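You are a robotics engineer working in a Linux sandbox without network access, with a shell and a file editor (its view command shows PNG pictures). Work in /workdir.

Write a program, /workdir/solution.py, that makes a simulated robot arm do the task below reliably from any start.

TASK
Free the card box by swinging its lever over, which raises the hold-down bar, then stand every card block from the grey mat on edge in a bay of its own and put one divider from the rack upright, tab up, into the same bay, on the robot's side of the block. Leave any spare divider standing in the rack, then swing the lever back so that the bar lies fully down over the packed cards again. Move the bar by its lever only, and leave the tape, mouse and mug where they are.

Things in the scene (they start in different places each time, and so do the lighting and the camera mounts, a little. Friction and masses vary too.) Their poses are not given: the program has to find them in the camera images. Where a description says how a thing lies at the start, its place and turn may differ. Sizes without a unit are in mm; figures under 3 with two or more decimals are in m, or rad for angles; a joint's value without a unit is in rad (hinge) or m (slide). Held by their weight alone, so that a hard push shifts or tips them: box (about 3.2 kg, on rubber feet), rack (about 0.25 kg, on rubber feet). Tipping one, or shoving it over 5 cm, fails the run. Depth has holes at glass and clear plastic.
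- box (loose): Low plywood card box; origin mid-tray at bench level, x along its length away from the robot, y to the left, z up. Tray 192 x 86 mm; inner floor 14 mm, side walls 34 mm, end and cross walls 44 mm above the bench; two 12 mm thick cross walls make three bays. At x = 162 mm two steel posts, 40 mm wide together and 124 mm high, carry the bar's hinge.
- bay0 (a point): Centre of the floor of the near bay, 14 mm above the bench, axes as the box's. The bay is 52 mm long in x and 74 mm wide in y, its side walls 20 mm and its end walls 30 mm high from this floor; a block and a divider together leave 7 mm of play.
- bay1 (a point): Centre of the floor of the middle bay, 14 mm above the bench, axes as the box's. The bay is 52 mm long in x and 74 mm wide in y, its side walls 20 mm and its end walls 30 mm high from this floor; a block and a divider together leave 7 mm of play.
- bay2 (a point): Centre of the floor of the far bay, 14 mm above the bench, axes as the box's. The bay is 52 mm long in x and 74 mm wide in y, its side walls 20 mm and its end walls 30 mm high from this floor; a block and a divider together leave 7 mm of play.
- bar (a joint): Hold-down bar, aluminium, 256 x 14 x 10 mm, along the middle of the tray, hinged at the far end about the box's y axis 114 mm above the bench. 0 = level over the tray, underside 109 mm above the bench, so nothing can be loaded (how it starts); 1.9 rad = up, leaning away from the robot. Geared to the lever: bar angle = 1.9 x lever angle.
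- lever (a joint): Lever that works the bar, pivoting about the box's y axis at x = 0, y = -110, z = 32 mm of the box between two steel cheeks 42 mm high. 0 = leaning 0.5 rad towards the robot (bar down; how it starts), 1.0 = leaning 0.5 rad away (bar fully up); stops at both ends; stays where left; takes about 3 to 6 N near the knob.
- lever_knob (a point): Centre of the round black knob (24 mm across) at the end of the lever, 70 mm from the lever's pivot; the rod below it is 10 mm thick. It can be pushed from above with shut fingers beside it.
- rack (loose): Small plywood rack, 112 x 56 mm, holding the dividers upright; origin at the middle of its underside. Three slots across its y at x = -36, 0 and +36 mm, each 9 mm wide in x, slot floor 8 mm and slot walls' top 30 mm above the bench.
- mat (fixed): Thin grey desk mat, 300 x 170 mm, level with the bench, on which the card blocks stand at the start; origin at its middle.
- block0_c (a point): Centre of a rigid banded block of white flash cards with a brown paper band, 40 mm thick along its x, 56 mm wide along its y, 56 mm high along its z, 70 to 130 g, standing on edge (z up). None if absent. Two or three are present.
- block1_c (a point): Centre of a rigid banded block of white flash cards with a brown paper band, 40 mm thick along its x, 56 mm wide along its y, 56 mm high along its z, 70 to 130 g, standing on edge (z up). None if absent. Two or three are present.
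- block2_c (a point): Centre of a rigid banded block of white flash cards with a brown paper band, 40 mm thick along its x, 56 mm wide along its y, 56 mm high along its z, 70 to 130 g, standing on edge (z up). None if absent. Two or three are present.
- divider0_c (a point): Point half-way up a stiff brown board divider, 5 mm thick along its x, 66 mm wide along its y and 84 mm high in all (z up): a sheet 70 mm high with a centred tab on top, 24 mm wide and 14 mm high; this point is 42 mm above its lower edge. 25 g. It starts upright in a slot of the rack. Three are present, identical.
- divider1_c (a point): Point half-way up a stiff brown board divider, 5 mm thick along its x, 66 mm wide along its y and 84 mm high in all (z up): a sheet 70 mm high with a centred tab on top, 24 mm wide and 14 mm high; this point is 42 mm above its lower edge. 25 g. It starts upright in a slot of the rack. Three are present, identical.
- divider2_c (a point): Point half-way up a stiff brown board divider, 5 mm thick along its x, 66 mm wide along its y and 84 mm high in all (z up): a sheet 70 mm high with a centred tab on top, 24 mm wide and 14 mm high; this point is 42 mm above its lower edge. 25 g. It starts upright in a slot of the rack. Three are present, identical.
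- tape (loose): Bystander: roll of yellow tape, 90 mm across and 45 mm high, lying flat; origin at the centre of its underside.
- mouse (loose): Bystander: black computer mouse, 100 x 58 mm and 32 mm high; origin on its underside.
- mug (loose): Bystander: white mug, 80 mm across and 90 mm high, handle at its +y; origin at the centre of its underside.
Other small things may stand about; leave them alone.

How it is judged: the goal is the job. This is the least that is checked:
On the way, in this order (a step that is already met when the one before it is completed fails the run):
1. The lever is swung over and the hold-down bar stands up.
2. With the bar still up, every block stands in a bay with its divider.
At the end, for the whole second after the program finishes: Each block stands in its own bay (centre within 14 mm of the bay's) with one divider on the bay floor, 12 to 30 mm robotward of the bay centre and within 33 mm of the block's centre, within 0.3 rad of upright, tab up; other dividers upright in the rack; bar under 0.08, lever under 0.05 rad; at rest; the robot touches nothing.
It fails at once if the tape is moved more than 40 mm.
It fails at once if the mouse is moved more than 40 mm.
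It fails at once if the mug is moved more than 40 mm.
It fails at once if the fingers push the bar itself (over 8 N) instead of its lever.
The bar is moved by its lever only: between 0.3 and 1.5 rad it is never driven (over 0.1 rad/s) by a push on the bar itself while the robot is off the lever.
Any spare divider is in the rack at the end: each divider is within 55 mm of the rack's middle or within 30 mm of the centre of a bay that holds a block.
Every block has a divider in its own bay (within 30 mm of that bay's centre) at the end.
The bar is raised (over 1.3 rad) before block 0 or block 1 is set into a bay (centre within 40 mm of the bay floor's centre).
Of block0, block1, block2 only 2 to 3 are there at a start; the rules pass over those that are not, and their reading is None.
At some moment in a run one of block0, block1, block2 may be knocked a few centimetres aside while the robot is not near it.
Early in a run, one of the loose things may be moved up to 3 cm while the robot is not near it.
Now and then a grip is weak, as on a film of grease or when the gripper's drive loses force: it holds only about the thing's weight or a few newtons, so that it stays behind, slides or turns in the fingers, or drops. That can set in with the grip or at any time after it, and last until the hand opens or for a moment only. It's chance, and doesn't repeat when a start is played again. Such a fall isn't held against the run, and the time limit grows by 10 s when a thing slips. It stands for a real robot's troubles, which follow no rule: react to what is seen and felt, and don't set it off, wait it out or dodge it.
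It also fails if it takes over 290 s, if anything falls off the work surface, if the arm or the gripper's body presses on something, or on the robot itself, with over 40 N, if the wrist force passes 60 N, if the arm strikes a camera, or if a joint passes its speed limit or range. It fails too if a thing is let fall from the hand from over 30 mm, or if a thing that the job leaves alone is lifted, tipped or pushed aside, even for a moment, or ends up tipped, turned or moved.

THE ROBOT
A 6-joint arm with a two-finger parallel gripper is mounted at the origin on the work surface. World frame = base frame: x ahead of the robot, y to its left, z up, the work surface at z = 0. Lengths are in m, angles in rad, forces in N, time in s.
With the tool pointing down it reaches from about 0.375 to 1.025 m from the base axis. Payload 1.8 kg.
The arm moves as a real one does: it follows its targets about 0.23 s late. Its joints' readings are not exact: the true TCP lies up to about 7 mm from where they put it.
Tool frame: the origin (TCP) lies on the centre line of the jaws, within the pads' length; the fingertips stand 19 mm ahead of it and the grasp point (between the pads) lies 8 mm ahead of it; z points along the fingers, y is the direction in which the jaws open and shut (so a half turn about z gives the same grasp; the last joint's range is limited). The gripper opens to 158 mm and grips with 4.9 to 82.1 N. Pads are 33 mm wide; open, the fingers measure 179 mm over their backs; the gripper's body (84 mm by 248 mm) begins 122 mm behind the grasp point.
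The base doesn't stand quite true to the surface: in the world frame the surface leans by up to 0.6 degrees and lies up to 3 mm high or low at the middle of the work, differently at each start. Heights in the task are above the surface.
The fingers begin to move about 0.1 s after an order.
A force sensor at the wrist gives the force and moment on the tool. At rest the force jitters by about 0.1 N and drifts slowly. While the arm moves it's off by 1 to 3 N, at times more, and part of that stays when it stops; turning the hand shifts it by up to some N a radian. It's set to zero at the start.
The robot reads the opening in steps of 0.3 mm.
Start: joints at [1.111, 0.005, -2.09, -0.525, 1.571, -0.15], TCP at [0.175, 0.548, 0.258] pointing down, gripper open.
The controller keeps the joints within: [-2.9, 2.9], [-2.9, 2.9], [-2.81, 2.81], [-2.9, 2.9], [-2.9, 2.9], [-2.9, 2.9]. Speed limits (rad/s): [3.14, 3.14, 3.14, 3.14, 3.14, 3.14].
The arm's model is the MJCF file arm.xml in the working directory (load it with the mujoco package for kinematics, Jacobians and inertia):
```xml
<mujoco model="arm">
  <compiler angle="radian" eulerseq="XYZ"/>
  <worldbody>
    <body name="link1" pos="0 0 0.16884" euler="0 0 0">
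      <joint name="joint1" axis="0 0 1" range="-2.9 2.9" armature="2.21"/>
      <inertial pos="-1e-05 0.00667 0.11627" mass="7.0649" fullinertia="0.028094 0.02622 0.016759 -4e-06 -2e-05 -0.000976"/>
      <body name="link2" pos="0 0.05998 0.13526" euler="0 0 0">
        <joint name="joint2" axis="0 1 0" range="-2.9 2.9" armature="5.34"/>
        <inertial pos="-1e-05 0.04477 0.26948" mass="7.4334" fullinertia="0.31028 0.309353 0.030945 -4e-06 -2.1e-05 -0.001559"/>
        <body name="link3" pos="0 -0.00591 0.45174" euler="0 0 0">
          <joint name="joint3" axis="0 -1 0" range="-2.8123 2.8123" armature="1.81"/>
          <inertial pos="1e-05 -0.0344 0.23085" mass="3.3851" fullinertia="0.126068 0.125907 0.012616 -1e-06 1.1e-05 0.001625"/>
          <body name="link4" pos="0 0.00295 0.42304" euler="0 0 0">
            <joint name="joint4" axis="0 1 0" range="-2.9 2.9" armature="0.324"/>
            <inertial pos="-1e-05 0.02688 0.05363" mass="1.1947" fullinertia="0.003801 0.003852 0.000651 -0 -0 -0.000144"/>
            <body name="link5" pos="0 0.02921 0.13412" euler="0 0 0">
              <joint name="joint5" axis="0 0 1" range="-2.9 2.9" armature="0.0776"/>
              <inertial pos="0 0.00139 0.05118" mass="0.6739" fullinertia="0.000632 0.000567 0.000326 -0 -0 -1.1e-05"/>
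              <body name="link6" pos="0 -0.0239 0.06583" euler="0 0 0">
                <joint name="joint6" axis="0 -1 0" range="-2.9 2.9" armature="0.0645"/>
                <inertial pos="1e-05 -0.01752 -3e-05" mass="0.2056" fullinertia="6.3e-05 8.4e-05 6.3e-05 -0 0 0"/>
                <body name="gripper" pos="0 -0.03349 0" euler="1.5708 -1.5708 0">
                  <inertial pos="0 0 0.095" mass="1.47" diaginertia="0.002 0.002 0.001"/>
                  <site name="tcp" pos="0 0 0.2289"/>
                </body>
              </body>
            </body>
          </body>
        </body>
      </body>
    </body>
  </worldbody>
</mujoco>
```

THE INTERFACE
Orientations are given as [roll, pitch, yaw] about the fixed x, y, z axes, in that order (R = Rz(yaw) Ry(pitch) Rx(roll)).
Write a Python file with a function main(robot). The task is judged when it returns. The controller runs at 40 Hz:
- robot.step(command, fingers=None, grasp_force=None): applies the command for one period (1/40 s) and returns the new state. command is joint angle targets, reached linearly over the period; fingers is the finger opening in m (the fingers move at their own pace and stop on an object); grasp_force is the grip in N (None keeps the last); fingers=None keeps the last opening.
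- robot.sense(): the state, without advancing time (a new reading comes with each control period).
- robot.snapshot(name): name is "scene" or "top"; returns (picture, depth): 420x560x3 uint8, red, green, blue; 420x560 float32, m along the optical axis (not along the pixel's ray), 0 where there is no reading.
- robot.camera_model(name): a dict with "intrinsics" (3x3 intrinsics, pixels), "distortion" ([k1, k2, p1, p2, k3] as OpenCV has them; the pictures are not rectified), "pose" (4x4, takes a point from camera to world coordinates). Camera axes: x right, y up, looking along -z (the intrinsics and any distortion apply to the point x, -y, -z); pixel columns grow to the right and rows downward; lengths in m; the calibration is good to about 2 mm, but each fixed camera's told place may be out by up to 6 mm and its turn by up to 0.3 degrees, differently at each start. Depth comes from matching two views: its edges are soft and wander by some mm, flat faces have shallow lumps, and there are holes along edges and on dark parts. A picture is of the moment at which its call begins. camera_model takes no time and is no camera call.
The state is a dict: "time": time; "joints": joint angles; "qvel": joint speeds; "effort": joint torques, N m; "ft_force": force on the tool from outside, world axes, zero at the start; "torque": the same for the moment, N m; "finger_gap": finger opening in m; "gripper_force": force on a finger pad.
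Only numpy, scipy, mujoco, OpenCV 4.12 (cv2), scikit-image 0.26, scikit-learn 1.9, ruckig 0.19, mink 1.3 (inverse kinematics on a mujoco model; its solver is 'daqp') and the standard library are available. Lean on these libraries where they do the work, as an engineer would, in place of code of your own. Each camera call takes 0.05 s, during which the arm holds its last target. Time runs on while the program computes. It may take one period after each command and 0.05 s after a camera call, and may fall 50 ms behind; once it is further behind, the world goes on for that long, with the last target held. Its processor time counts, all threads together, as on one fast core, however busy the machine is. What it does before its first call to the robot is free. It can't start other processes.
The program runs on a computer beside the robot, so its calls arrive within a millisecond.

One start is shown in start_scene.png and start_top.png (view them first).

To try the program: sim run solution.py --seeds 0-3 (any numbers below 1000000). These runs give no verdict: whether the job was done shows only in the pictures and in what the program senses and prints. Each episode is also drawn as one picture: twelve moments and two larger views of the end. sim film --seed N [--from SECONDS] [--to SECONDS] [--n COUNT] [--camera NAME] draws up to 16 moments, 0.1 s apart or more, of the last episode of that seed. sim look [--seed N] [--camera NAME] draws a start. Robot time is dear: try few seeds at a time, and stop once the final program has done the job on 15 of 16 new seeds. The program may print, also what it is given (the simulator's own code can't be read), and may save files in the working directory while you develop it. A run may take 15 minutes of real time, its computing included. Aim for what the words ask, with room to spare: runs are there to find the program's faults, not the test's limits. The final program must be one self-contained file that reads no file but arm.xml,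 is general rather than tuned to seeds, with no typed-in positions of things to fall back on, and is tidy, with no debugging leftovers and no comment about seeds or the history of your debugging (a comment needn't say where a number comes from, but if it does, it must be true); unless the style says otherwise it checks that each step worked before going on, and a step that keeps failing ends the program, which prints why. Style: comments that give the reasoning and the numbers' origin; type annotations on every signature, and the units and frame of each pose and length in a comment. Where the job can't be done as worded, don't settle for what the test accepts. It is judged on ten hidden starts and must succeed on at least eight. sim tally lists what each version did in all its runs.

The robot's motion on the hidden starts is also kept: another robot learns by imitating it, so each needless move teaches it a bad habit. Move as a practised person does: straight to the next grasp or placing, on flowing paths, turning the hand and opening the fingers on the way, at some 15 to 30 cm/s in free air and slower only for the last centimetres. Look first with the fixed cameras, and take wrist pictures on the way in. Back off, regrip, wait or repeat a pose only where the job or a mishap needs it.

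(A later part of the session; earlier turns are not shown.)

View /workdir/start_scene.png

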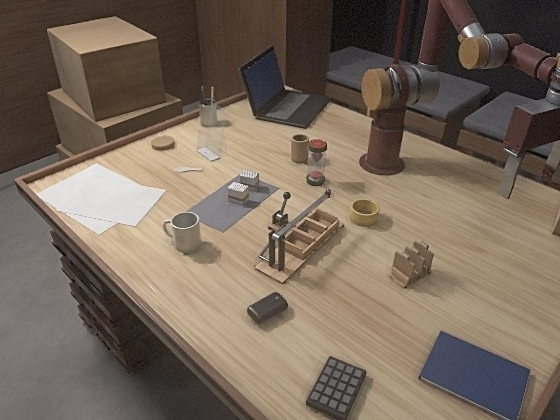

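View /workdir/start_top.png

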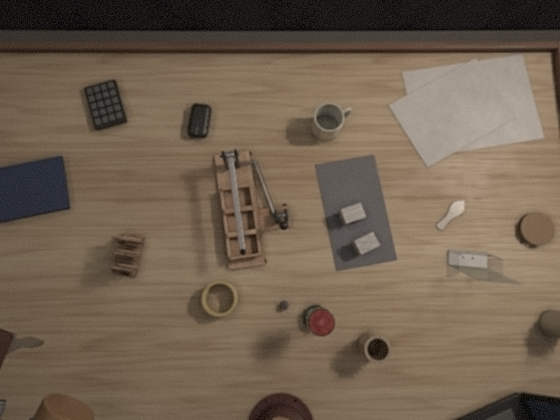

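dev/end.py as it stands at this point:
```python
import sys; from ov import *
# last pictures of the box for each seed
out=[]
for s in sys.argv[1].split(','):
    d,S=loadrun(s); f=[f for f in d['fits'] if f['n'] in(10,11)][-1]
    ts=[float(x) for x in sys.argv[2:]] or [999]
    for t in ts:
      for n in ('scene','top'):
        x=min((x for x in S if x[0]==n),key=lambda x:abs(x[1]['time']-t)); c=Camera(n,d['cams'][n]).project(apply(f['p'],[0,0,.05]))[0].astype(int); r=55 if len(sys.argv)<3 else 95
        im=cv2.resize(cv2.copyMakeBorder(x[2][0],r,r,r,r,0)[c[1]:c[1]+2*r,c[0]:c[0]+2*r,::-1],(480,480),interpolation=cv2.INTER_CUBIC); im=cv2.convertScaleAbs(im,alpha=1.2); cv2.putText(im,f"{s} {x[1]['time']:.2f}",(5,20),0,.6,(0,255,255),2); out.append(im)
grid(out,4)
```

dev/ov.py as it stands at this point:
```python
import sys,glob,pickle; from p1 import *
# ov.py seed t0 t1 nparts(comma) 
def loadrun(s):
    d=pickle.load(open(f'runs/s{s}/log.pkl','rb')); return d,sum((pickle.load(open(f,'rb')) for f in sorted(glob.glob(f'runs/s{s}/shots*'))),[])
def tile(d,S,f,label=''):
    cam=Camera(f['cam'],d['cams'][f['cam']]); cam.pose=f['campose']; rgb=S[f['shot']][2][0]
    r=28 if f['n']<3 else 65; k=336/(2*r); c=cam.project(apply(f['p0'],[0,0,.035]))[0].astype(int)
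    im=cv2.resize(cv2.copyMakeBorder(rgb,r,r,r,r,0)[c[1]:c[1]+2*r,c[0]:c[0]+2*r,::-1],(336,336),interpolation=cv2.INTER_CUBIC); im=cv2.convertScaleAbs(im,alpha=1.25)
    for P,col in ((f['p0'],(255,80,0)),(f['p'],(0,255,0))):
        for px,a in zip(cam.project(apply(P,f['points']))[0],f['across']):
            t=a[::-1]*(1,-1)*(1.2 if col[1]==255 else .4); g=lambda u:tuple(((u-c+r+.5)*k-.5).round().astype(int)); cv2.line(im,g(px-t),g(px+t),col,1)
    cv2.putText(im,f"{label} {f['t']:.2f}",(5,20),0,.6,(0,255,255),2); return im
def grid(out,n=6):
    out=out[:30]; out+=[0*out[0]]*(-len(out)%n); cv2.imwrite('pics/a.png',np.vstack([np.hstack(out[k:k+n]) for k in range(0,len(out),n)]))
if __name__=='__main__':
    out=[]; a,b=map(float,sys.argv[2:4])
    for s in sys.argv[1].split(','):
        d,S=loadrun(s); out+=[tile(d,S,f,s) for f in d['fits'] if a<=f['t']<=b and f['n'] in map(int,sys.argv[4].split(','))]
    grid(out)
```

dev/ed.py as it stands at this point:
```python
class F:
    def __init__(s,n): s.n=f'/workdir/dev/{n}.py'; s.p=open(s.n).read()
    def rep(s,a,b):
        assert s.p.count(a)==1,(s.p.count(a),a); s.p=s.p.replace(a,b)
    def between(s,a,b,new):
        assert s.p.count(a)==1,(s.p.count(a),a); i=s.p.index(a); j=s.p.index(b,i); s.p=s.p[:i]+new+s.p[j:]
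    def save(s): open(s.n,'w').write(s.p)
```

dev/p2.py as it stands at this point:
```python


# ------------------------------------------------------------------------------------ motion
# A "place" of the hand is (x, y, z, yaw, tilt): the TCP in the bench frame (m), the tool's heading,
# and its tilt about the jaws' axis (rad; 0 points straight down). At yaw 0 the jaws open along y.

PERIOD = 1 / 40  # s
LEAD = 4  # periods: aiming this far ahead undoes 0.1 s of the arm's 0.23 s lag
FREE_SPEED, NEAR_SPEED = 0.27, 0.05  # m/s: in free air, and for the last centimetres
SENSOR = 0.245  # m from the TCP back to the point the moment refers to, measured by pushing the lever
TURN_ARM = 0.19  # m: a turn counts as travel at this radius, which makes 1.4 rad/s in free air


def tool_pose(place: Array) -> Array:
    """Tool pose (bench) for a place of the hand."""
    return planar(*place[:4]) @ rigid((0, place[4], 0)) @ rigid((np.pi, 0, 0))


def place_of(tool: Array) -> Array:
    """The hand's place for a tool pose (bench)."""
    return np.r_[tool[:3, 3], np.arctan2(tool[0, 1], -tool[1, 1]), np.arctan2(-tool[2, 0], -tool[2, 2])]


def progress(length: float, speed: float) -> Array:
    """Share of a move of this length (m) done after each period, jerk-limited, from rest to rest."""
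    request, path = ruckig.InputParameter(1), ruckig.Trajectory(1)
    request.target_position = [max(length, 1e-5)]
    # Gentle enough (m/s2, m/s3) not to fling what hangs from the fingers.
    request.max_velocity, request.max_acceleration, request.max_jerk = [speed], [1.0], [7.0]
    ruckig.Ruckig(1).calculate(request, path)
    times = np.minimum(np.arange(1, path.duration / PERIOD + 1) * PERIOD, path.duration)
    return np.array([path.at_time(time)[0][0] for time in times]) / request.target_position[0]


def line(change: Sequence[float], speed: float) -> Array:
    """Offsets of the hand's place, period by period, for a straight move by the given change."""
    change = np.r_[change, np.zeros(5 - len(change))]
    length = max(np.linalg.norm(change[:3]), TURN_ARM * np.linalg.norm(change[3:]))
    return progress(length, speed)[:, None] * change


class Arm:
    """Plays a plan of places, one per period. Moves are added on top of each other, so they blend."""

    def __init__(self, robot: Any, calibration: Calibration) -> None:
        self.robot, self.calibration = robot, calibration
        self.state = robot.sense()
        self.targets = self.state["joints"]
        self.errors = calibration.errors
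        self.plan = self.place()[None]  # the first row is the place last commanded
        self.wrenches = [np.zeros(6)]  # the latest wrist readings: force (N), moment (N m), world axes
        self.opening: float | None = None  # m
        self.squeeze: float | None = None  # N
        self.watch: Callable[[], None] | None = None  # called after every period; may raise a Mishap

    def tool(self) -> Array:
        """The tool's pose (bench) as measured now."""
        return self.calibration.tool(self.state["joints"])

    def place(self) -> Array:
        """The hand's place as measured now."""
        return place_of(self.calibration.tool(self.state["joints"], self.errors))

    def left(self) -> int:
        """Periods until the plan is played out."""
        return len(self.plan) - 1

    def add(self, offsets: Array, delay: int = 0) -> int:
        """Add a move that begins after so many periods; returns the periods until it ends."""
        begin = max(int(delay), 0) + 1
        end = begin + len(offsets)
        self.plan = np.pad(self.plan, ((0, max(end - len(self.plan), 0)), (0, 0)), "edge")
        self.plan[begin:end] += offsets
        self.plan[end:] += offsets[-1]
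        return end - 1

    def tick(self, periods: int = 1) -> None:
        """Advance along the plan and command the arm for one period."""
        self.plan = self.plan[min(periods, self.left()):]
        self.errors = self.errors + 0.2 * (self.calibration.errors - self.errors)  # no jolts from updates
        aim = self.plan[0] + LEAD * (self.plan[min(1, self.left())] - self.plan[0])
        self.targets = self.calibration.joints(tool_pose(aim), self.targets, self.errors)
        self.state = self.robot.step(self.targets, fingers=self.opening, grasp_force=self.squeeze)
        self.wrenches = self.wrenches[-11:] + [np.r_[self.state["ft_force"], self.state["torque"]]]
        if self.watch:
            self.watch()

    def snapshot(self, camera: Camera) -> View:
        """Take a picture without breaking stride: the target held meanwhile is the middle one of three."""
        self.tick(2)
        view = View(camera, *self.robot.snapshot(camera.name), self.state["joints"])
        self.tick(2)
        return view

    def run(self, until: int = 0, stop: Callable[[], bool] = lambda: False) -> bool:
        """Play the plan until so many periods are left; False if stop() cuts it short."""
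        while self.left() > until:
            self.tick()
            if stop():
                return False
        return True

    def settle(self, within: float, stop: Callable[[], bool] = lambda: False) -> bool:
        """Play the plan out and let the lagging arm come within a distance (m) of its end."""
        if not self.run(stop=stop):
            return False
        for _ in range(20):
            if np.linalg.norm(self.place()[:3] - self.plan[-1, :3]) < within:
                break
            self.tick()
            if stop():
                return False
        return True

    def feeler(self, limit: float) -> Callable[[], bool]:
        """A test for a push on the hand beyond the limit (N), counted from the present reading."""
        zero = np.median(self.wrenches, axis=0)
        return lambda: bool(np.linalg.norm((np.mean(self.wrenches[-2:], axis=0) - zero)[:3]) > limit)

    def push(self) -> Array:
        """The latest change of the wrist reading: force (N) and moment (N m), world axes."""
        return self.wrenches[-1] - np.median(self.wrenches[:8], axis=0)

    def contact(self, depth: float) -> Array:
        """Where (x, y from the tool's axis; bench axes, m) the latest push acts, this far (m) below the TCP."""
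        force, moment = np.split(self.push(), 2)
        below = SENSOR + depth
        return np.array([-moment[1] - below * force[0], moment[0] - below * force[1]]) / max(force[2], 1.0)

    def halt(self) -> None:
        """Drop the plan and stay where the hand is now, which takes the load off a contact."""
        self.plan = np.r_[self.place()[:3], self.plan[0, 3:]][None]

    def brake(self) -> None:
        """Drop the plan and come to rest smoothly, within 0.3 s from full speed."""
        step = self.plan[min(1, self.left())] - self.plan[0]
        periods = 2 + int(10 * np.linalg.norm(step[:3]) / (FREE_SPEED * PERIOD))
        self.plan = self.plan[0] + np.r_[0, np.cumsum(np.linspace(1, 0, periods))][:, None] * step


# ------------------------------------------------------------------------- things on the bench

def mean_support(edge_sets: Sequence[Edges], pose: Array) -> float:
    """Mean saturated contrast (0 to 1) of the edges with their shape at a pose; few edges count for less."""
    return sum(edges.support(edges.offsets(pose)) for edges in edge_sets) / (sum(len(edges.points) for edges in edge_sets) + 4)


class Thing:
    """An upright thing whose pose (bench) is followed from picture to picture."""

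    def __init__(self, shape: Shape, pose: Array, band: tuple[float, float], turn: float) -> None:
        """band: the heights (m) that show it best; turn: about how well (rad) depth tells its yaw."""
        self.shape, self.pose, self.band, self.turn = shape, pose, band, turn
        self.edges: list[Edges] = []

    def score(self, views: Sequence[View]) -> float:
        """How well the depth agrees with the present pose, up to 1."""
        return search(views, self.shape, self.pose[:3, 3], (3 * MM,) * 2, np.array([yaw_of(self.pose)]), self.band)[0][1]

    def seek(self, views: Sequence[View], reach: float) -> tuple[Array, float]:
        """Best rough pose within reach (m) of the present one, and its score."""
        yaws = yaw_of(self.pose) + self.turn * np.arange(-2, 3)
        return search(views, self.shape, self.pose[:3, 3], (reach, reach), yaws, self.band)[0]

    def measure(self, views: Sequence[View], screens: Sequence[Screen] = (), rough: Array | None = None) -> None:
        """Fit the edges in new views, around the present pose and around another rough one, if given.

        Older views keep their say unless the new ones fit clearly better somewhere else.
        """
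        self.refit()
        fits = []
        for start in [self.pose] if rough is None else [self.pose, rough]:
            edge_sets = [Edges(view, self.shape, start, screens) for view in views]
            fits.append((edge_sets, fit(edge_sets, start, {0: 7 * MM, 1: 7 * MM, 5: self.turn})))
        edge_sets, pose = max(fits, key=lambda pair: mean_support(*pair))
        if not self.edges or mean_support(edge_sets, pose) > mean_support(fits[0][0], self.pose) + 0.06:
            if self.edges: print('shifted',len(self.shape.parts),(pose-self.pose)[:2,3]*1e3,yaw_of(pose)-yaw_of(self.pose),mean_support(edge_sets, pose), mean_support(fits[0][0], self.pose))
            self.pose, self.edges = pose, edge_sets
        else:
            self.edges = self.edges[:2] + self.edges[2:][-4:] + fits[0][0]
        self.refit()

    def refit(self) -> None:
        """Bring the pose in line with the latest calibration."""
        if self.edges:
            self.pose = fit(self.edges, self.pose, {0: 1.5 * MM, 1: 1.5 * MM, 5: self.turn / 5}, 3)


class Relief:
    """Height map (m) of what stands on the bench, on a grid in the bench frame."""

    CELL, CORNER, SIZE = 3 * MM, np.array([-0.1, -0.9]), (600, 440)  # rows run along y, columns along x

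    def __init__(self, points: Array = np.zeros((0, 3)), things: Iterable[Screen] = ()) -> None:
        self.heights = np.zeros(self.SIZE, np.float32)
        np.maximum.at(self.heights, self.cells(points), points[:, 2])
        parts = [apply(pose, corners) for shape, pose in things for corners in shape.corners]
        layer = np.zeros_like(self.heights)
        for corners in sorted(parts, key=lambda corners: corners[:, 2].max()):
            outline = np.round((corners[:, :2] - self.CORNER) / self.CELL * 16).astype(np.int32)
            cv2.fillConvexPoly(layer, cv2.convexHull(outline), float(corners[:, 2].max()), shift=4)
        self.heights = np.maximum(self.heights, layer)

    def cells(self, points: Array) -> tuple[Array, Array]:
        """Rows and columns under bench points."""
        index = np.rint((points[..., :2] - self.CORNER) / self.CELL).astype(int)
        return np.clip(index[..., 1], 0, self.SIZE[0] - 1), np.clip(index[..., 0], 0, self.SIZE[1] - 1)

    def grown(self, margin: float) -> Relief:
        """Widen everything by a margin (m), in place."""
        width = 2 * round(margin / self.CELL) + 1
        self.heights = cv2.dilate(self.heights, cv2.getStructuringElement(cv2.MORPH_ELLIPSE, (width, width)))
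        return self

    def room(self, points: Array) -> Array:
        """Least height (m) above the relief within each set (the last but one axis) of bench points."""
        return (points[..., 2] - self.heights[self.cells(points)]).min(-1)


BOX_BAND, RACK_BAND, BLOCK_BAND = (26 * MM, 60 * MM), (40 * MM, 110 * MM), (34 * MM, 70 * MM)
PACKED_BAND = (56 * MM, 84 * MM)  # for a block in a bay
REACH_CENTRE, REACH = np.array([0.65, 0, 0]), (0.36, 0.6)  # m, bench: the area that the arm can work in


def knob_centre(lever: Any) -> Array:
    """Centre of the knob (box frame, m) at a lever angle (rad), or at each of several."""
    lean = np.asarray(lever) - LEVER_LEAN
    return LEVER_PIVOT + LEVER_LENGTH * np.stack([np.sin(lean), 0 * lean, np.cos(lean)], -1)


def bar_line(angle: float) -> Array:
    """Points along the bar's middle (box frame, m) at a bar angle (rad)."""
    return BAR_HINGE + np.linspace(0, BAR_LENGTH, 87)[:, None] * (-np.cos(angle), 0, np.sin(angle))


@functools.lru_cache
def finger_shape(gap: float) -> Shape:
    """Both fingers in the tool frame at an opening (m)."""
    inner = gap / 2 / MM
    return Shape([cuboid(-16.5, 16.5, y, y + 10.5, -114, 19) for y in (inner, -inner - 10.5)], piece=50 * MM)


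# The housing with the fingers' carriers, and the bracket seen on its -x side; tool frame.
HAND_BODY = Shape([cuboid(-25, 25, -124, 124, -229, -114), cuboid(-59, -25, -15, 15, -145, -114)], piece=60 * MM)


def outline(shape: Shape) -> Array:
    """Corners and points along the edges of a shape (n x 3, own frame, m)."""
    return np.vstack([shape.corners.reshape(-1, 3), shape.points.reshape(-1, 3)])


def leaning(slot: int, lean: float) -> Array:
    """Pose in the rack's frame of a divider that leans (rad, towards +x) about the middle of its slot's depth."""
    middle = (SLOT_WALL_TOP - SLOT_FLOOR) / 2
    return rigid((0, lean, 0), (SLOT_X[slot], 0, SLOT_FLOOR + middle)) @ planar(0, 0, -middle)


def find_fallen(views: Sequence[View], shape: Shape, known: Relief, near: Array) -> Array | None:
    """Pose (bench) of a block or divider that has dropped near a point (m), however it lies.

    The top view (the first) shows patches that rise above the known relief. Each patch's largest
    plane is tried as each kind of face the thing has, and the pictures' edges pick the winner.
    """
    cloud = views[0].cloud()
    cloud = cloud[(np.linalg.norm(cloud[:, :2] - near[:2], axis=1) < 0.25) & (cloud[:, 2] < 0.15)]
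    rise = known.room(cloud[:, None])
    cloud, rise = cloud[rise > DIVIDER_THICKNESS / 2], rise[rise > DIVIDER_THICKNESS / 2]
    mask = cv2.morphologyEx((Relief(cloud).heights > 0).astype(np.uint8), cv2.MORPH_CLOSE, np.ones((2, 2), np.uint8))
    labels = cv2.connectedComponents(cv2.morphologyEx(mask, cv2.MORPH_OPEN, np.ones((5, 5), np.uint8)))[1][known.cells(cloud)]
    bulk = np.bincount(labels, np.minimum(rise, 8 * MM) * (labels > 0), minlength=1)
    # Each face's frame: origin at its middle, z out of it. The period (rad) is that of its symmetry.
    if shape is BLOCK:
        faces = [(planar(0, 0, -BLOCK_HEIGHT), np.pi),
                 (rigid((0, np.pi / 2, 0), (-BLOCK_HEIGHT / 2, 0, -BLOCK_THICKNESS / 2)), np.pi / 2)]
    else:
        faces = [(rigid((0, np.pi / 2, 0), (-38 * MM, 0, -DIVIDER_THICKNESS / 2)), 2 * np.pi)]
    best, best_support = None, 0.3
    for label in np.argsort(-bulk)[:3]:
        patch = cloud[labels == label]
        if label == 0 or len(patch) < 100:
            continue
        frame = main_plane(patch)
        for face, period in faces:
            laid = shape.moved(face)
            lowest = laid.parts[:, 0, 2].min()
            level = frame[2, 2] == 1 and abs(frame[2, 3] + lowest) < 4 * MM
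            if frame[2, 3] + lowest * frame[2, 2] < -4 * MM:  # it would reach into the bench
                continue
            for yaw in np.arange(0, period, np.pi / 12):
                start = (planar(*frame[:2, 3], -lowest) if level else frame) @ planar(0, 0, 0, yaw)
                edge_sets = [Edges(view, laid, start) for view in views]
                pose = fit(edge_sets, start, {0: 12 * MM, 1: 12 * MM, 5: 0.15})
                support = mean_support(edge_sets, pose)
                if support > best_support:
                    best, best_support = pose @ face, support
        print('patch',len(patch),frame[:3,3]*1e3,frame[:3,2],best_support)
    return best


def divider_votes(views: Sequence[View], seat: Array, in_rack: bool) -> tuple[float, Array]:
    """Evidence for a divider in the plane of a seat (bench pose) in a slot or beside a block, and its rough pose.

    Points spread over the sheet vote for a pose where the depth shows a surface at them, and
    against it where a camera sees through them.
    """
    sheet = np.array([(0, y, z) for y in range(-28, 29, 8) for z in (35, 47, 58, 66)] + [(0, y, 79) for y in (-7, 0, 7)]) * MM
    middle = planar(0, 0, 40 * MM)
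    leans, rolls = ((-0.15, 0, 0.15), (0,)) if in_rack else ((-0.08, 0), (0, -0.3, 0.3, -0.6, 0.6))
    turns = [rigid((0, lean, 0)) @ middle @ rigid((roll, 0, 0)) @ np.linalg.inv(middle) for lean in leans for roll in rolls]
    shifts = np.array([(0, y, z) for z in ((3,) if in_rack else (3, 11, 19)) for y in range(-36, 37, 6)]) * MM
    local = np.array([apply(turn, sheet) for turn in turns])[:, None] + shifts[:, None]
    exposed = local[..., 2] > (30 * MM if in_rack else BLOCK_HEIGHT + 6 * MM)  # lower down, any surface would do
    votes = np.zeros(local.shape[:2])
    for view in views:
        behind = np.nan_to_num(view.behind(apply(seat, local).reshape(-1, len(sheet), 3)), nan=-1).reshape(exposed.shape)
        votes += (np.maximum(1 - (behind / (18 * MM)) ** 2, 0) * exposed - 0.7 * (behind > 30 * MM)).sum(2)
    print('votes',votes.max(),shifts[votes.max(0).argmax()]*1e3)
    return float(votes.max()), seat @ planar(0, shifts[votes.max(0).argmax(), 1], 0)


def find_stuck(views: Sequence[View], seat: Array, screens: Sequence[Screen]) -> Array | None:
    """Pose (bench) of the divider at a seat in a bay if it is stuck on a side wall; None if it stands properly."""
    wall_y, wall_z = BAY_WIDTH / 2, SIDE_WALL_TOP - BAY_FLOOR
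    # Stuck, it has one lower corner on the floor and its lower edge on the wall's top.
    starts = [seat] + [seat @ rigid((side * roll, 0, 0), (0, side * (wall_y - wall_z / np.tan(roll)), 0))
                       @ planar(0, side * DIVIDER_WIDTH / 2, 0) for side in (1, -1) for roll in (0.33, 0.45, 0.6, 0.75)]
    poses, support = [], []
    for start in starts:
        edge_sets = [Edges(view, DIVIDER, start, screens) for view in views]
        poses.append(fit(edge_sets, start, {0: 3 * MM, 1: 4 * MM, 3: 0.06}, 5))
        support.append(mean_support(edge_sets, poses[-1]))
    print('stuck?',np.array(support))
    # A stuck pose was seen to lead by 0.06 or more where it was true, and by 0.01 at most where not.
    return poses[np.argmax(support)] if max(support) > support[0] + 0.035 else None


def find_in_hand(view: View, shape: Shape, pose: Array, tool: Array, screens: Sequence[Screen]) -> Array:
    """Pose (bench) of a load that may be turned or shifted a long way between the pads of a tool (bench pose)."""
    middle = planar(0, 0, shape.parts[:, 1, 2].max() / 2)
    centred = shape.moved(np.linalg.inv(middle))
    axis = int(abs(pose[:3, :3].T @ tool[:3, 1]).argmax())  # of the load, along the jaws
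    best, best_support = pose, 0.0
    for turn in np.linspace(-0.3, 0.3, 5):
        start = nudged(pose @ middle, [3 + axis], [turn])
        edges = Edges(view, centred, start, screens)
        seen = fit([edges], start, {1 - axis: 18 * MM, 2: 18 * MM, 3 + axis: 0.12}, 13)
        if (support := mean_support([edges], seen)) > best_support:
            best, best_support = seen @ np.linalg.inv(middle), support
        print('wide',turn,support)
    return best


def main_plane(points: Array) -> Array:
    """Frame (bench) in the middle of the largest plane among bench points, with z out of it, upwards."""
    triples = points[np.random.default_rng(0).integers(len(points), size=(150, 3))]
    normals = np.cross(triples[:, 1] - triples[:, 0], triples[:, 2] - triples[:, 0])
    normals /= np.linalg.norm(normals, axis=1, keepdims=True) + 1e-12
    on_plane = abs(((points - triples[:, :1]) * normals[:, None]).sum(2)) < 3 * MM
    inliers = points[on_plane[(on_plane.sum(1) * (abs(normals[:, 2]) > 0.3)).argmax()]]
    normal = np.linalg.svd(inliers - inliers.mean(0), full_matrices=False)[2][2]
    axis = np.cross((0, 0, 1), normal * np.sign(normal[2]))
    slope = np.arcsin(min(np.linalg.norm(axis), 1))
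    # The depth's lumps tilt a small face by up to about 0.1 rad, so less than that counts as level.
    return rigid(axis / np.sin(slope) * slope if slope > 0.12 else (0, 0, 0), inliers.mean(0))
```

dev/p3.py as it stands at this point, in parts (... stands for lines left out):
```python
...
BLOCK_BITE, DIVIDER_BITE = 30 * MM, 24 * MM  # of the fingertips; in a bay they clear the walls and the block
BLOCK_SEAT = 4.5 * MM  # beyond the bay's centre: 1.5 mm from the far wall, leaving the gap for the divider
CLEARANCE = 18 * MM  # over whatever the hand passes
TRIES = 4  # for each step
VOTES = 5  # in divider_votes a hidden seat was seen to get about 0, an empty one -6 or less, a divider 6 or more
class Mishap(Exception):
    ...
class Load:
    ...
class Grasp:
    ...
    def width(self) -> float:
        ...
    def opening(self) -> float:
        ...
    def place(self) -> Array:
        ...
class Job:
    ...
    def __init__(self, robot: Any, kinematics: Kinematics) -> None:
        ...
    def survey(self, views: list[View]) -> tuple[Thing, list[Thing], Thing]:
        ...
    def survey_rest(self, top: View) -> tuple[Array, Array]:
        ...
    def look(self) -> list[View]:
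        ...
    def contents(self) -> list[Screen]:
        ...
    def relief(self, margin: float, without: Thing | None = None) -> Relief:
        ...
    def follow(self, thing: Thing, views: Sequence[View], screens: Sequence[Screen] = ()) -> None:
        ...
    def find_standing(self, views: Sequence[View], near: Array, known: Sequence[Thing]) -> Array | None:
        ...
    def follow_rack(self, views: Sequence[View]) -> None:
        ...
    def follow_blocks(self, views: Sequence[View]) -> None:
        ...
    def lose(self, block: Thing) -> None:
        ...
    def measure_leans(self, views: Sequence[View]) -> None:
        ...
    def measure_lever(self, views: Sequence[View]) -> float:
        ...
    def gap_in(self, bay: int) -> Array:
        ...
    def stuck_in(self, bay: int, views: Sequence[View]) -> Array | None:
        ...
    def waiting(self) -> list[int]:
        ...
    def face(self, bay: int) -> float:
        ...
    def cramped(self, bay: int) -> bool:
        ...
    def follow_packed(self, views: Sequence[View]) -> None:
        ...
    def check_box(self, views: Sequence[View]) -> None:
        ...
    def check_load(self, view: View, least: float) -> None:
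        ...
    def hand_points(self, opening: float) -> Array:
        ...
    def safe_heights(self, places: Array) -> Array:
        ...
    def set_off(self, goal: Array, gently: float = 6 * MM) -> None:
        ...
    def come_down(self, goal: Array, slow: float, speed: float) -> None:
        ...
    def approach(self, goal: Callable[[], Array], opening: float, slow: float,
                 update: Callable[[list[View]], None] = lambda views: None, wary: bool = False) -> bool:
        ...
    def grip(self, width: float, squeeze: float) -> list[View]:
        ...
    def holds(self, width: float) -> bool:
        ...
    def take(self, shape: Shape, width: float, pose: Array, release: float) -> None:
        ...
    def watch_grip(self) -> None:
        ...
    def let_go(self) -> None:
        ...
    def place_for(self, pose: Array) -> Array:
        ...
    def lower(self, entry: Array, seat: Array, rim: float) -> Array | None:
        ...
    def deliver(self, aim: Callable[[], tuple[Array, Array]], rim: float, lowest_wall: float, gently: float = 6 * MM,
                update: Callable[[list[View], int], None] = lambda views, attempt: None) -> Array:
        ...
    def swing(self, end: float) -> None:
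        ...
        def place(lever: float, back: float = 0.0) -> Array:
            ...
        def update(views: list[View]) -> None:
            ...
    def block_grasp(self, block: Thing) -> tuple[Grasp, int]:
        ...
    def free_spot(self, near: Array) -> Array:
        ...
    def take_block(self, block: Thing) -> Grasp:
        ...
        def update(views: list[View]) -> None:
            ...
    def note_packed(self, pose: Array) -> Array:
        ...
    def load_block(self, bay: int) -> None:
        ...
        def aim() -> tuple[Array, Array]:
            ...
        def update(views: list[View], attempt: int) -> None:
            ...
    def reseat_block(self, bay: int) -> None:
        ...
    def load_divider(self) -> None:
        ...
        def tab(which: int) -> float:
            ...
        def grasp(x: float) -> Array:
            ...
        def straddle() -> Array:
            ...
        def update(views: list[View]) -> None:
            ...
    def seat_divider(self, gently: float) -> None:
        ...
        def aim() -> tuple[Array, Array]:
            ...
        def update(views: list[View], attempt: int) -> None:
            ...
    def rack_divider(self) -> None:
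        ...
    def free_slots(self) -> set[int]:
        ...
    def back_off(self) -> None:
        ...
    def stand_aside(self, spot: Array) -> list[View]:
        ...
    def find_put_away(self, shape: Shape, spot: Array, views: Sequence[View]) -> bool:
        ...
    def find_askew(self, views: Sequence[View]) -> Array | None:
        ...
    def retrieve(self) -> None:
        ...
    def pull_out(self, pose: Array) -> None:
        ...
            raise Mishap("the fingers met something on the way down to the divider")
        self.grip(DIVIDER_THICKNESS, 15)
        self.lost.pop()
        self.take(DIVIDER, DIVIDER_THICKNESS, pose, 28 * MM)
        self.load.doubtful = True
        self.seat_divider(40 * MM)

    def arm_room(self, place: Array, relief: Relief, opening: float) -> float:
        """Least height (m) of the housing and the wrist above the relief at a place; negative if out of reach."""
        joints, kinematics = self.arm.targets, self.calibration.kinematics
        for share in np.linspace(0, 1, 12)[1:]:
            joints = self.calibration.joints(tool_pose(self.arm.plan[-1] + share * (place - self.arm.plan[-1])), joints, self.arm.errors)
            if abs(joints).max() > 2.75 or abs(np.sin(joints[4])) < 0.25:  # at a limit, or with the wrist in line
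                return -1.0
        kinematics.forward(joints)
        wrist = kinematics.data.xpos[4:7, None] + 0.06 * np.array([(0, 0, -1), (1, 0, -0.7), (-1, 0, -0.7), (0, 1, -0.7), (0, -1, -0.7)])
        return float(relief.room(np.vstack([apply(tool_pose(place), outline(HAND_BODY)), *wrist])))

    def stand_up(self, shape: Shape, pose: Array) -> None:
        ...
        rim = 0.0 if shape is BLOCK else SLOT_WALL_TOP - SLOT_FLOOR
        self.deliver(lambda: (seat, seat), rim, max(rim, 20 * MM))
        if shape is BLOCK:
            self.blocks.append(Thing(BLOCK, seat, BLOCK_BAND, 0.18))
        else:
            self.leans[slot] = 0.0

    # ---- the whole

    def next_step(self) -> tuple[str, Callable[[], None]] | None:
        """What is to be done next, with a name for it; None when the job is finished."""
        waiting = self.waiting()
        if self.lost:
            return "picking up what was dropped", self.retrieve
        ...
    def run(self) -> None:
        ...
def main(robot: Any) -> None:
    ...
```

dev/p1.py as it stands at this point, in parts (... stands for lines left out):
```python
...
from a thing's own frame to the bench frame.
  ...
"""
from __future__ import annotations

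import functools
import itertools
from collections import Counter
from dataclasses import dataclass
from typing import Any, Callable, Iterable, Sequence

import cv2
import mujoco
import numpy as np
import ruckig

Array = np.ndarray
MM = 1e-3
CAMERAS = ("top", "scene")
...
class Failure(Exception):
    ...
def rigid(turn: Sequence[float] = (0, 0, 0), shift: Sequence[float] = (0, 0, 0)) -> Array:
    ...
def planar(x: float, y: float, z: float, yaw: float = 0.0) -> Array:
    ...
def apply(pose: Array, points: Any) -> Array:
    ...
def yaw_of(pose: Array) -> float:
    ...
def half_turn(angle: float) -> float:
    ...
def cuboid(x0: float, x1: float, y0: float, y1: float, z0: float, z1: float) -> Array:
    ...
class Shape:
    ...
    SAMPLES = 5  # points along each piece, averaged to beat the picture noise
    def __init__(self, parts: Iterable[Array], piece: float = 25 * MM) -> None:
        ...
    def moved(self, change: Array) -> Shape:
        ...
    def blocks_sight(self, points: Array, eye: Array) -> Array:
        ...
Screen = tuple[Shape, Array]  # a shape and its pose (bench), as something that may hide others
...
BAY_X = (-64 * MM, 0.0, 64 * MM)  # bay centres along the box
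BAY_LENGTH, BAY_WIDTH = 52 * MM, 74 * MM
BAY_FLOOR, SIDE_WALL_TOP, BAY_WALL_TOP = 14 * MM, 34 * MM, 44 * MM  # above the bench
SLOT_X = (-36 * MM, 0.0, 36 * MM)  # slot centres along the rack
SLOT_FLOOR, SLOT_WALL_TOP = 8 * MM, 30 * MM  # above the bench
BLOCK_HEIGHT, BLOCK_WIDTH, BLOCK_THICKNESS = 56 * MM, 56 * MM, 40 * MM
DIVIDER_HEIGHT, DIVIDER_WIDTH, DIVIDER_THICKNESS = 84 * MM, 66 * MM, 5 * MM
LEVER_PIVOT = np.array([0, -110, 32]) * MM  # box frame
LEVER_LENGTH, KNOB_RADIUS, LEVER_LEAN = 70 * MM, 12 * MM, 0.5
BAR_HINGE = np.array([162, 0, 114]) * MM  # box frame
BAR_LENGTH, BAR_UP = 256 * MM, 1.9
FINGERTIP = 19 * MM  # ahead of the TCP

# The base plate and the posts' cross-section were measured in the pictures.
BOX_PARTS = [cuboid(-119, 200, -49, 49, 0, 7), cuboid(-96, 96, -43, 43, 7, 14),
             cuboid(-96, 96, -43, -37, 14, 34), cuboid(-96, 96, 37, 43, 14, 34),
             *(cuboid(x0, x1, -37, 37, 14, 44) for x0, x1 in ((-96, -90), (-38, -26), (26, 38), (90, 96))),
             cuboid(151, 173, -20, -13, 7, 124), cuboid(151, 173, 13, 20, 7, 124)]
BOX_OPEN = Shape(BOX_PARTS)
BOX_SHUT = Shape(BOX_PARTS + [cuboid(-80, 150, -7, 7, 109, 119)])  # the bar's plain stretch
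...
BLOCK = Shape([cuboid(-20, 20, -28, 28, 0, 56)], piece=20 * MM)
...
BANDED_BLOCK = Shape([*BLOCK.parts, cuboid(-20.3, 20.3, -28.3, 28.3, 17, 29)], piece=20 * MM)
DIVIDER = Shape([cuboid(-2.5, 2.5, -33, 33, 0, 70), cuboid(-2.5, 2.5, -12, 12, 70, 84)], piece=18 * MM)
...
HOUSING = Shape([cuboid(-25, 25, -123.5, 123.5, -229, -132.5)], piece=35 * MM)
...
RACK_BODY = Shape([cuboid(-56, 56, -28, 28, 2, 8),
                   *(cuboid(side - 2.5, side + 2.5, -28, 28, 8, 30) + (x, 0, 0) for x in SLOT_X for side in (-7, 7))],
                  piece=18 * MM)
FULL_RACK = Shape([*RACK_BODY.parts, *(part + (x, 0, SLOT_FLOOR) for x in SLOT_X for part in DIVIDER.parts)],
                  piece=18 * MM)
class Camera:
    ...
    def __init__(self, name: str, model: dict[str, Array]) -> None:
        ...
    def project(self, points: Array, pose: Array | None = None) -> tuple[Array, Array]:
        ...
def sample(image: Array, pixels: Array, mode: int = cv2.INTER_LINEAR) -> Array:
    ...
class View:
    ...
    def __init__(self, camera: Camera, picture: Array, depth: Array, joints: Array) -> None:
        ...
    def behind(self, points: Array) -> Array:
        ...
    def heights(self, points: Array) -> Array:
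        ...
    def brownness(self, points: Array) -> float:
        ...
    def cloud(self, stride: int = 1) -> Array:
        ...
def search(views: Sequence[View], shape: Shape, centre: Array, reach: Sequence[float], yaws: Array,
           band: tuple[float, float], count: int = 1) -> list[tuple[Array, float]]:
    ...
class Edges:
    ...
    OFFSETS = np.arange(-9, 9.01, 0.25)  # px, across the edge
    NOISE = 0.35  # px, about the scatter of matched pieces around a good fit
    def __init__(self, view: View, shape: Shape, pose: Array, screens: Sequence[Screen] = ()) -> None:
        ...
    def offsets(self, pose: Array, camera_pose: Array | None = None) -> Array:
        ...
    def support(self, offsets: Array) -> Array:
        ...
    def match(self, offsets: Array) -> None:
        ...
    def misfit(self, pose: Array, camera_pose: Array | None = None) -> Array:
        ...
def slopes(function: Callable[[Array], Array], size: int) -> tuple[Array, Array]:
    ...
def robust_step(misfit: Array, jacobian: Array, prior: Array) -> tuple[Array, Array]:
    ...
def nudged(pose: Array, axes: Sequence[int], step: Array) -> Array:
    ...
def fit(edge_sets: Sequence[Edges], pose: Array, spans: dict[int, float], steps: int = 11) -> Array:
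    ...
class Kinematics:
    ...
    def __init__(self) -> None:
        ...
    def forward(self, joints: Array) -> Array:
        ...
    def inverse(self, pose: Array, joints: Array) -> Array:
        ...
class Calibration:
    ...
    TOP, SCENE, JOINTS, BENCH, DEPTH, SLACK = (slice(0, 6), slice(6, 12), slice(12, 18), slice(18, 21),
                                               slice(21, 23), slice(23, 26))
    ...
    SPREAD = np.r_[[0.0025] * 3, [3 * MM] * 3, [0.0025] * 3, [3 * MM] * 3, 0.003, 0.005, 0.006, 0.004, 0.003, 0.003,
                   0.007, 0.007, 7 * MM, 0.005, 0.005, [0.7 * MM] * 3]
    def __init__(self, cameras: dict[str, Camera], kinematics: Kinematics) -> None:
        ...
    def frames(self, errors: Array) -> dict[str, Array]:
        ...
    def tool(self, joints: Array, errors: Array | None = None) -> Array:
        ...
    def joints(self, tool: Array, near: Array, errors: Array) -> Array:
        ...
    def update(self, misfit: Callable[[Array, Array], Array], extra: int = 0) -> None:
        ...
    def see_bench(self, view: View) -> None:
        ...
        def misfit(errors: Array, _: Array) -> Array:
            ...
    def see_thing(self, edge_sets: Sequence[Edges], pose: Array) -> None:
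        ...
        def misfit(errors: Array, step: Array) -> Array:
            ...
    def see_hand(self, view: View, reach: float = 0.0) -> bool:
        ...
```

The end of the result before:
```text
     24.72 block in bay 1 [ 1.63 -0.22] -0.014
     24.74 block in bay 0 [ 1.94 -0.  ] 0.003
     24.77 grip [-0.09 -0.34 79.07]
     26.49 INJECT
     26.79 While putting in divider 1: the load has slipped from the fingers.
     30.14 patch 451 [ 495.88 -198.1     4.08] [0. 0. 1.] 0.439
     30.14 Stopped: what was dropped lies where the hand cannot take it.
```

```bash
cd /workdir; python dev/end.py 27 30
```

View /workdir/pics/a.png

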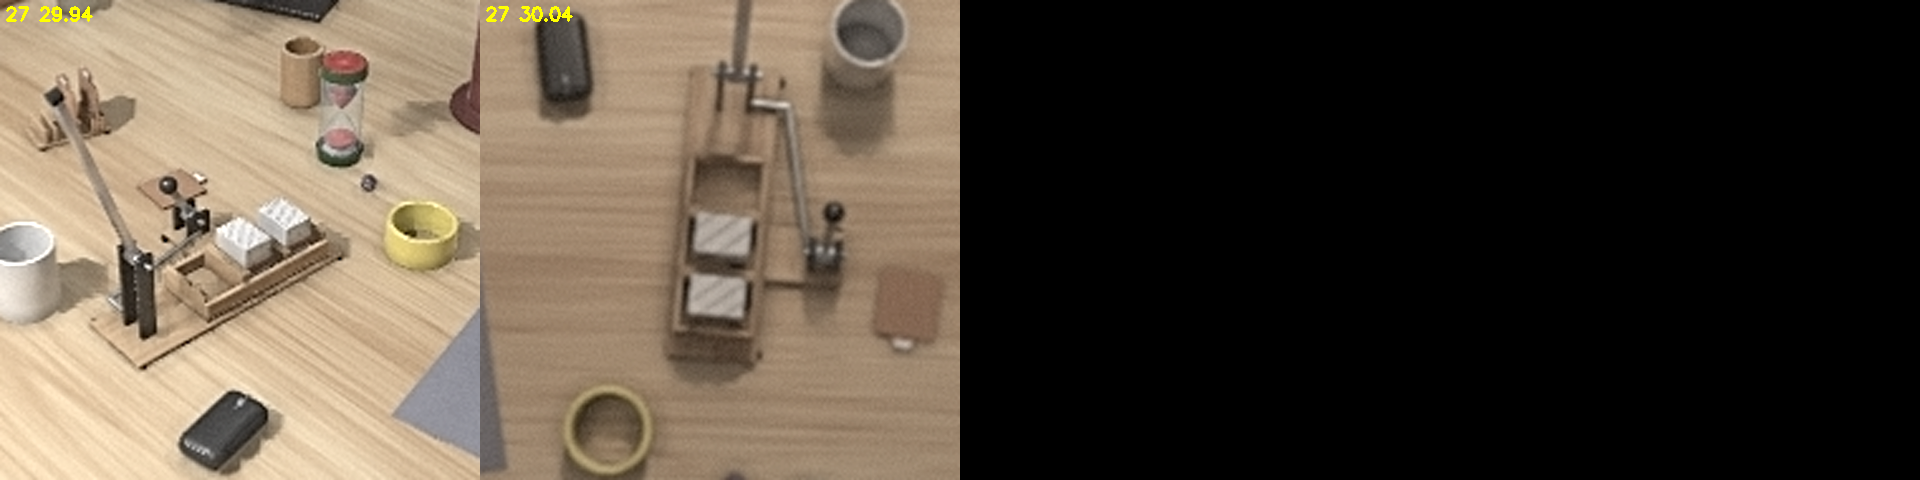

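```bash
cd /workdir/dev; cp ../solution.py sol.py; cat > v4.py <<'E'
import os,time,sys; os.chdir('/workdir')
from ov import loadrun
import sol; from sol import *
np.set_printoptions(precision=2,suppress=True); sol.print=lambda *a:None
def job(s):
    d,S=loadrun(s)
    class R:
        def sense(_): return S[0][1]
        def camera_model(_,n): return d['cams'][n]
        def snapshot(_,n): return [x for x in S if x[0]==n][0][2]
    j=Job(R(),Kinematics()); j.lever=1; j.box.shape=BOX_OPEN
    j.arm.plan=np.array([[.5,.2,.17,1.57,0]]); q=j.arm.targets
    for k in np.linspace(0,1,10): q=j.calibration.joints(tool_pose(j.arm.place()*(1-k)+k*j.arm.plan[0]),q,j.arm.errors)
    j.arm.targets=q
    return j
if __name__=='__main__':
  for s in ('27','24','29','30'):
    j=job(s); j.packed={b:planar(BAY_X[b],0,BAY_FLOOR) for b in range(2)}; j.blocks=[]; del j.leans[2]
    print(s,'rack',j.rack.pose[:2,3],round(yaw_of(j.rack.pose),2),'box',j.box.pose[:2,3]); wide=j.relief(15*MM)
    seat=j.rack.pose@leaning(2,0)
    for flip in (0,np.pi):
        print(' end',flip>0,np.array([j.arm_room(np.r_[seat[:2,3],.06,yaw_of(seat)-flip*np.sign(yaw_of(seat)),t],wide,.08)*1e3 for t in (-1.2,-1,-.8,-.6,.6,.8,1,1.2)]))
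    p=(j.rack.pose[:2,3]+j.box.pose[:2,3])/2
    for yaw in (-1.5,-.75,0,.75,1.5): print(' pick',yaw,np.array([j.arm_room(np.r_[p,.03,yaw,t],wide,.08)*1e3 for t in (-.8,-.55,-.3,0,.3,.55,.8)]))
E
python v4.py
```

```text
27 rack [ 0.51 -0.41] -0.27 box [0.55 0.03]
 end False [-1000.     -83.86    -9.96    46.84   139.97   121.49   100.56    78.01]
 end True [-1000. -1000. -1000. -1000. -1000. -1000. -1000. -1000.]
 pick -1.5 [-13.94   8.69  78.8  121.31 131.52 114.12  78.74]
 pick -0.75 [-1000.     -21.6     26.09    38.57   131.52   114.12    91.49]
 pick 0 [-1000.      -9.31    39.33    38.57    26.09    15.75    20.49]
 pick 0.75 [ 40.66  72.37  96.89 121.31  87.37   8.69 -13.94]
 pick 1.5 [ 67.1   96.35 121.47 121.31  92.51  77.15 -13.94]
24 rack [ 0.61 -0.28] -0.05 box [ 0.55 -0.06]
 end False [-1000.     -69.92    25.74    34.54    61.48    40.27    19.33    -3.22]
 end True [-1000. -1000. -1000. -1000. -1000. -1000. -1000. -1000.]
 pick -1.5 [-41.59  -9.88  33.    38.57  40.87  22.12  -0.51]
 pick -0.75 [-102.24  -18.65   40.87   38.57   39.52   22.12   -0.51]
 pick 0 [-112.2   -34.98   40.87   38.57   40.87   11.47 -144.57]
 pick 0.75 [  13.49   22.12   39.52   38.57   40.87  -10.47 -191.81]
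 pick 1.5 [-24.9    4.35  29.47  38.57  40.87 -11.07 -73.86]
29 rack [ 0.45 -0.41] -0.26 box [0.5  0.01]
 end False [-1000.     -75.21    -4.78    42.61   139.97   121.49   100.56    78.01]
 end True [-1000. -1000. -1000. -1000. -1000. -1000. -1000. -1000.]
 pick -1.5 [-13.94   8.69  77.81 144.   131.52 114.12  79.61]
 pick -0.75 [-1000.      27.77    26.09    38.57   131.52   114.12    88.66]
 pick 0 [-1000.      96.35   102.83    38.57    26.09    34.82    21.93]
 pick 0.75 [ 32.07  96.35 121.47 124.82  88.05   8.69 -13.94]
 pick 1.5 [ 62.82  96.35 121.47 144.   131.52   8.69 -13.94]
30 rack [0.5  0.37] -0.21 box [ 0.54 -0.05]
 end False [-1000.      13.37    65.36    46.84   139.97   121.49   100.56    74.71]
 end True [-1000.   -1000.   -1000.     120.77    47.97    65.36    13.37   -67.05]
 pick -1.5 [ 53.62  96.35 121.47 106.17  99.8   81.25  56.92]
 pick -0.75 [ 35.25  76.29  94.54 111.75 131.52  92.34  31.48]
 pick 0 [-1000.      59.37    85.73   144.     131.52   114.12    91.49]
 pick 0.75 [ 31.48  64.63  89.75 144.   131.52 114.12  71.48]
 pick 1.5 [ 56.92  82.4   99.27 106.17 131.52 114.12  79.61]
```

```bash
cd /workdir/dev; python - <<'E'
from ed import F
f=F('p2')
f.between("    # Each face's frame","    best, best_support = None, 0.3",'''    # The thing in the frame of each kind of face (origin at its middle, z out of it), and the
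    # period (rad) of that face's symmetry. On a block's broad face the band tells which way is up.
    if shape is BLOCK:
        faces = [(BLOCK, planar(0, 0, -BLOCK_HEIGHT), np.pi),
                 (BANDED_BLOCK, rigid((0, np.pi / 2, 0), (-BLOCK_HEIGHT / 2, 0, -BLOCK_THICKNESS / 2)), 2 * np.pi)]
    else:
        faces = [(DIVIDER, rigid((0, np.pi / 2, 0), (-38 * MM, 0, -DIVIDER_THICKNESS / 2)), 2 * np.pi)]
''')
f.rep("""        for face, period in faces:
            laid = shape.moved(face)
""","""        for model, face, period in faces:
            laid = model.moved(face)
""")
f.save()
f=F('p3')
f.between("    def arm_room(","    # ---- the whole",'''    def arm_room(self, place: Array, relief: Relief) -> float:
        """Least height (m) of the housing and the wrist above the relief at a place; negative if out of reach."""
        arm, kinematics = self.arm, self.calibration.kinematics
        joints = arm.targets
        for passed in np.linspace(arm.plan[-1], place, 12)[1:]:
            joints = self.calibration.joints(tool_pose(passed), joints, arm.errors)
            if abs(joints).max() > 2.75 or abs(np.sin(joints[4])) < 0.25:  # at a limit, or with the wrist in line
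                return -1.0
        kinematics.forward(joints)
        # The wrist's three links count as balls of 60 mm radius.
        underside = 60 * MM * np.array([(0, 0, -1), (1, 0, -0.7), (-1, 0, -0.7), (0, 1, -0.7), (0, -1, -0.7)])
        wrist = kinematics.data.xpos[4:7, None] + underside
        return float(relief.room(np.vstack([apply(tool_pose(place), outline(HAND_BODY)), *wrist])))

    def side_grasps(self, shape: Shape, pose: Array, opening: float) -> Iterator[tuple[Array, Array, float]]:
        """Ways to take a fallen thing at a pose (bench) by its sides, with the fingers this far (m) open.

        Yields the hand's place, the thing's pose as the hand regards it, and a cost (m).
        """
        fingers, relief = outline(finger_shape(opening)), self.relief(0)
        middle = planar(0, 0, BLOCK_HEIGHT / 2)
        anchor = BLOCK_HEIGHT / 2 + 4 * MM if shape is BLOCK else 50 * MM  # a little above its centre of mass
        # A block's square cards would stand on any of their four edges, though the first is the right one.
        for quarter, side, share in itertools.product(range(4 if shape is BLOCK else 1), (0, np.pi), (0, 0.2, 0.35, 0.5, 0.62)):
            lying = pose @ middle @ rigid((quarter * np.pi / 2, 0, 0)) @ np.linalg.inv(middle) @ planar(0, 0, 0, side)
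            yaw = np.arctan2(-lying[0, 1], lying[1, 1])
            pitch = np.arctan2(lying[:3, 2] @ (np.cos(yaw), np.sin(yaw), 0), lying[2, 2])
            if abs(lying[2, 1]) > 0.6 or abs(pitch) > 2.0:  # its sides face up and down, or its top does
                continue
            place = np.r_[apply(lying, (0, 0, anchor)), yaw, share * pitch]
            place[:3] -= tool_pose(place)[:3, 2] * GRASP_POINT
            lift = max(-relief.room(apply(tool_pose(place), fingers)), 0)  # the pads' corners go down to what it lies on
            place[2] += lift
            if lift < 26 * MM:
                yield place, lying, 0.05 * (quarter > 0) + 3 * max(lift - FINGERTIP, 0) + 0.1 * abs(lying[2, 1])

    def stand_up(self, shape: Shape, pose: Array) -> None:
        """Take a fallen thing at a pose (bench) with the hand tilted, and tilt the other way to stand it up.

        Where there is no room for that, it is laid flat on the mat for another try.
        """
        arm, near, wide = self.arm, self.relief(4 * MM), self.relief(15 * MM)
        spot = self.free_spot(pose[:3, 3])[:2, 3]
        if shape is BLOCK:
            width, thickness = BLOCK_WIDTH, BLOCK_THICKNESS
            upright = [planar(*spot, 0, yaw) for yaw in (-np.pi / 2, 0, np.pi / 2)]
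        else:
            width, thickness = DIVIDER_WIDTH, DIVIDER_THICKNESS
            upright = [self.rack.pose @ leaning(slot, 0) @ planar(0, 0, 0, yaw) for slot in self.free_slots() for yaw in (0, np.pi)]
        flat = [planar(*spot, thickness / 2) @ rigid((0, pitch, 0)) @ planar(0, 0, -35 * MM) for pitch in (-np.pi / 2, np.pi / 2)]
        opening, options = width + 18 * MM, []
        for place, lying, cost in self.side_grasps(shape, pose, opening):
            room = self.arm_room(place, wide)
            for index, seat in enumerate(upright + flat if room > 8 * MM else ()):
                end, standing = place_of(seat @ np.linalg.inv(lying) @ tool_pose(place)), index < len(upright)
                if abs(end[4]) > 1.35 or standing and near.room(apply(tool_pose(end), outline(finger_shape(width)))) < 0:
                    continue
                least = min(room, self.arm_room(end, wide), 40 * MM)  # more room than that is no better
                turning = abs(end[3] - place[3]) + abs(place[3] - arm.plan[-1, 3]) + abs(end[4] - place[4])
                if least > 8 * MM:
                    options.append((standing, least - cost - 0.01 * turning, place, lying, seat))
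        if not options:
            raise Failure("what was dropped lies where the hand cannot take it")
        standing, _, place, lying, seat = max(options, key=lambda option: option[:2])
        print('stand up',standing,_,place,place_of(seat@np.linalg.inv(lying)@tool_pose(place)))
        self.fallen = [(shape, pose)]
        self.approach(lambda: place + (0, 0, 1 * MM, 0, 0), opening, 40 * MM)
        self.fallen = []
        if shape is DIVIDER:  # its edge is only 5 mm high, so the pads feel for what it lies on
            arm.add(line((0, 0, -12 * MM), 0.015))
            arm.settle(0.5 * MM, stop=arm.feeler(3))
            arm.halt()
            print('touch',(arm.place()-place)*1e3)
        self.grip(width, 40)
        self.lost.pop()
        self.take(shape, width, lying, opening)
        rim = SLOT_WALL_TOP - SLOT_FLOOR if standing and shape is DIVIDER else 0.0
        self.deliver(lambda: (seat, seat), rim, max(rim, 20 * MM))
        self.lost.append((shape, seat[:3, 3]))  # it is entered in the books once it is seen to stand
        self.back_off()

''')
f.save()
f=F('p1')
f.rep("FINGERTIP = 19 * MM  # ahead of the TCP","FINGERTIP, GRASP_POINT = 19 * MM, 8 * MM  # ahead of the TCP")
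f.rep("Iterable, Sequence","Iterable, Iterator, Sequence")
f.save()
E
cat p1.py p2.py p3.py > sol.py; cat > v5.py <<'E'
from v4 import *
class Got(Exception): pass
rng=np.random.default_rng(0)
for s in ('27','24','29','30'):
    j=job(s); j.packed={b:planar(BAY_X[b],0,BAY_FLOOR) for b in range(2)}; src=j.blocks[0].pose[:2,3]; j.blocks=[]; del j.leans[2]
    def ap(*a): raise Got
    j.approach=ap; got=[]; sol.print=lambda *a:got.append(a)
    for shape in (DIVIDER,BLOCK):
      r=''; t=time.time()
      while len(r)<25:
        k=rng.uniform(.2,.8); p=k*(j.rack.pose[:2,3] if shape is DIVIDER else src)+(1-k)*j.box.pose[:2,3]+rng.normal(0,.04,2)
        pose=planar(*p,.0025 if shape is DIVIDER else .02,rng.uniform(-3.14,3.14))@rigid((0,np.pi/2,0))@planar(0,0,-.035)
        if j.relief(3*MM).room(apply(pose,outline(shape)))<-.002: continue
        try: j.stand_up(shape,pose)
        except Got: r+='S' if got[-1][1] else 'f'
        except Failure: r+='.'
      print(s,r,round((time.time()-t)/25,2))
E
python v5.py
```

```text
27 SffSSSSfSSSfSSSSSSfSSSSSS 0.1
27 SSSSSSSSSSSSSSSSSSSSSSSSS 0.56
24 ffff.f..ff.S...ff..S..... 0.46
24 SSSSSSSSSSSSSSSSSSSSSSSSS 0.63
29 SSSSSS.fSSffSSffSSfffSSSf 0.1
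29 SSSS..................... 0.09
30 SSSSSSSSSSSSSSSSSSSSSS.SS 0.11
30 SSSSSSSSSSSSSSSSSSSSSSSSS 0.48
```

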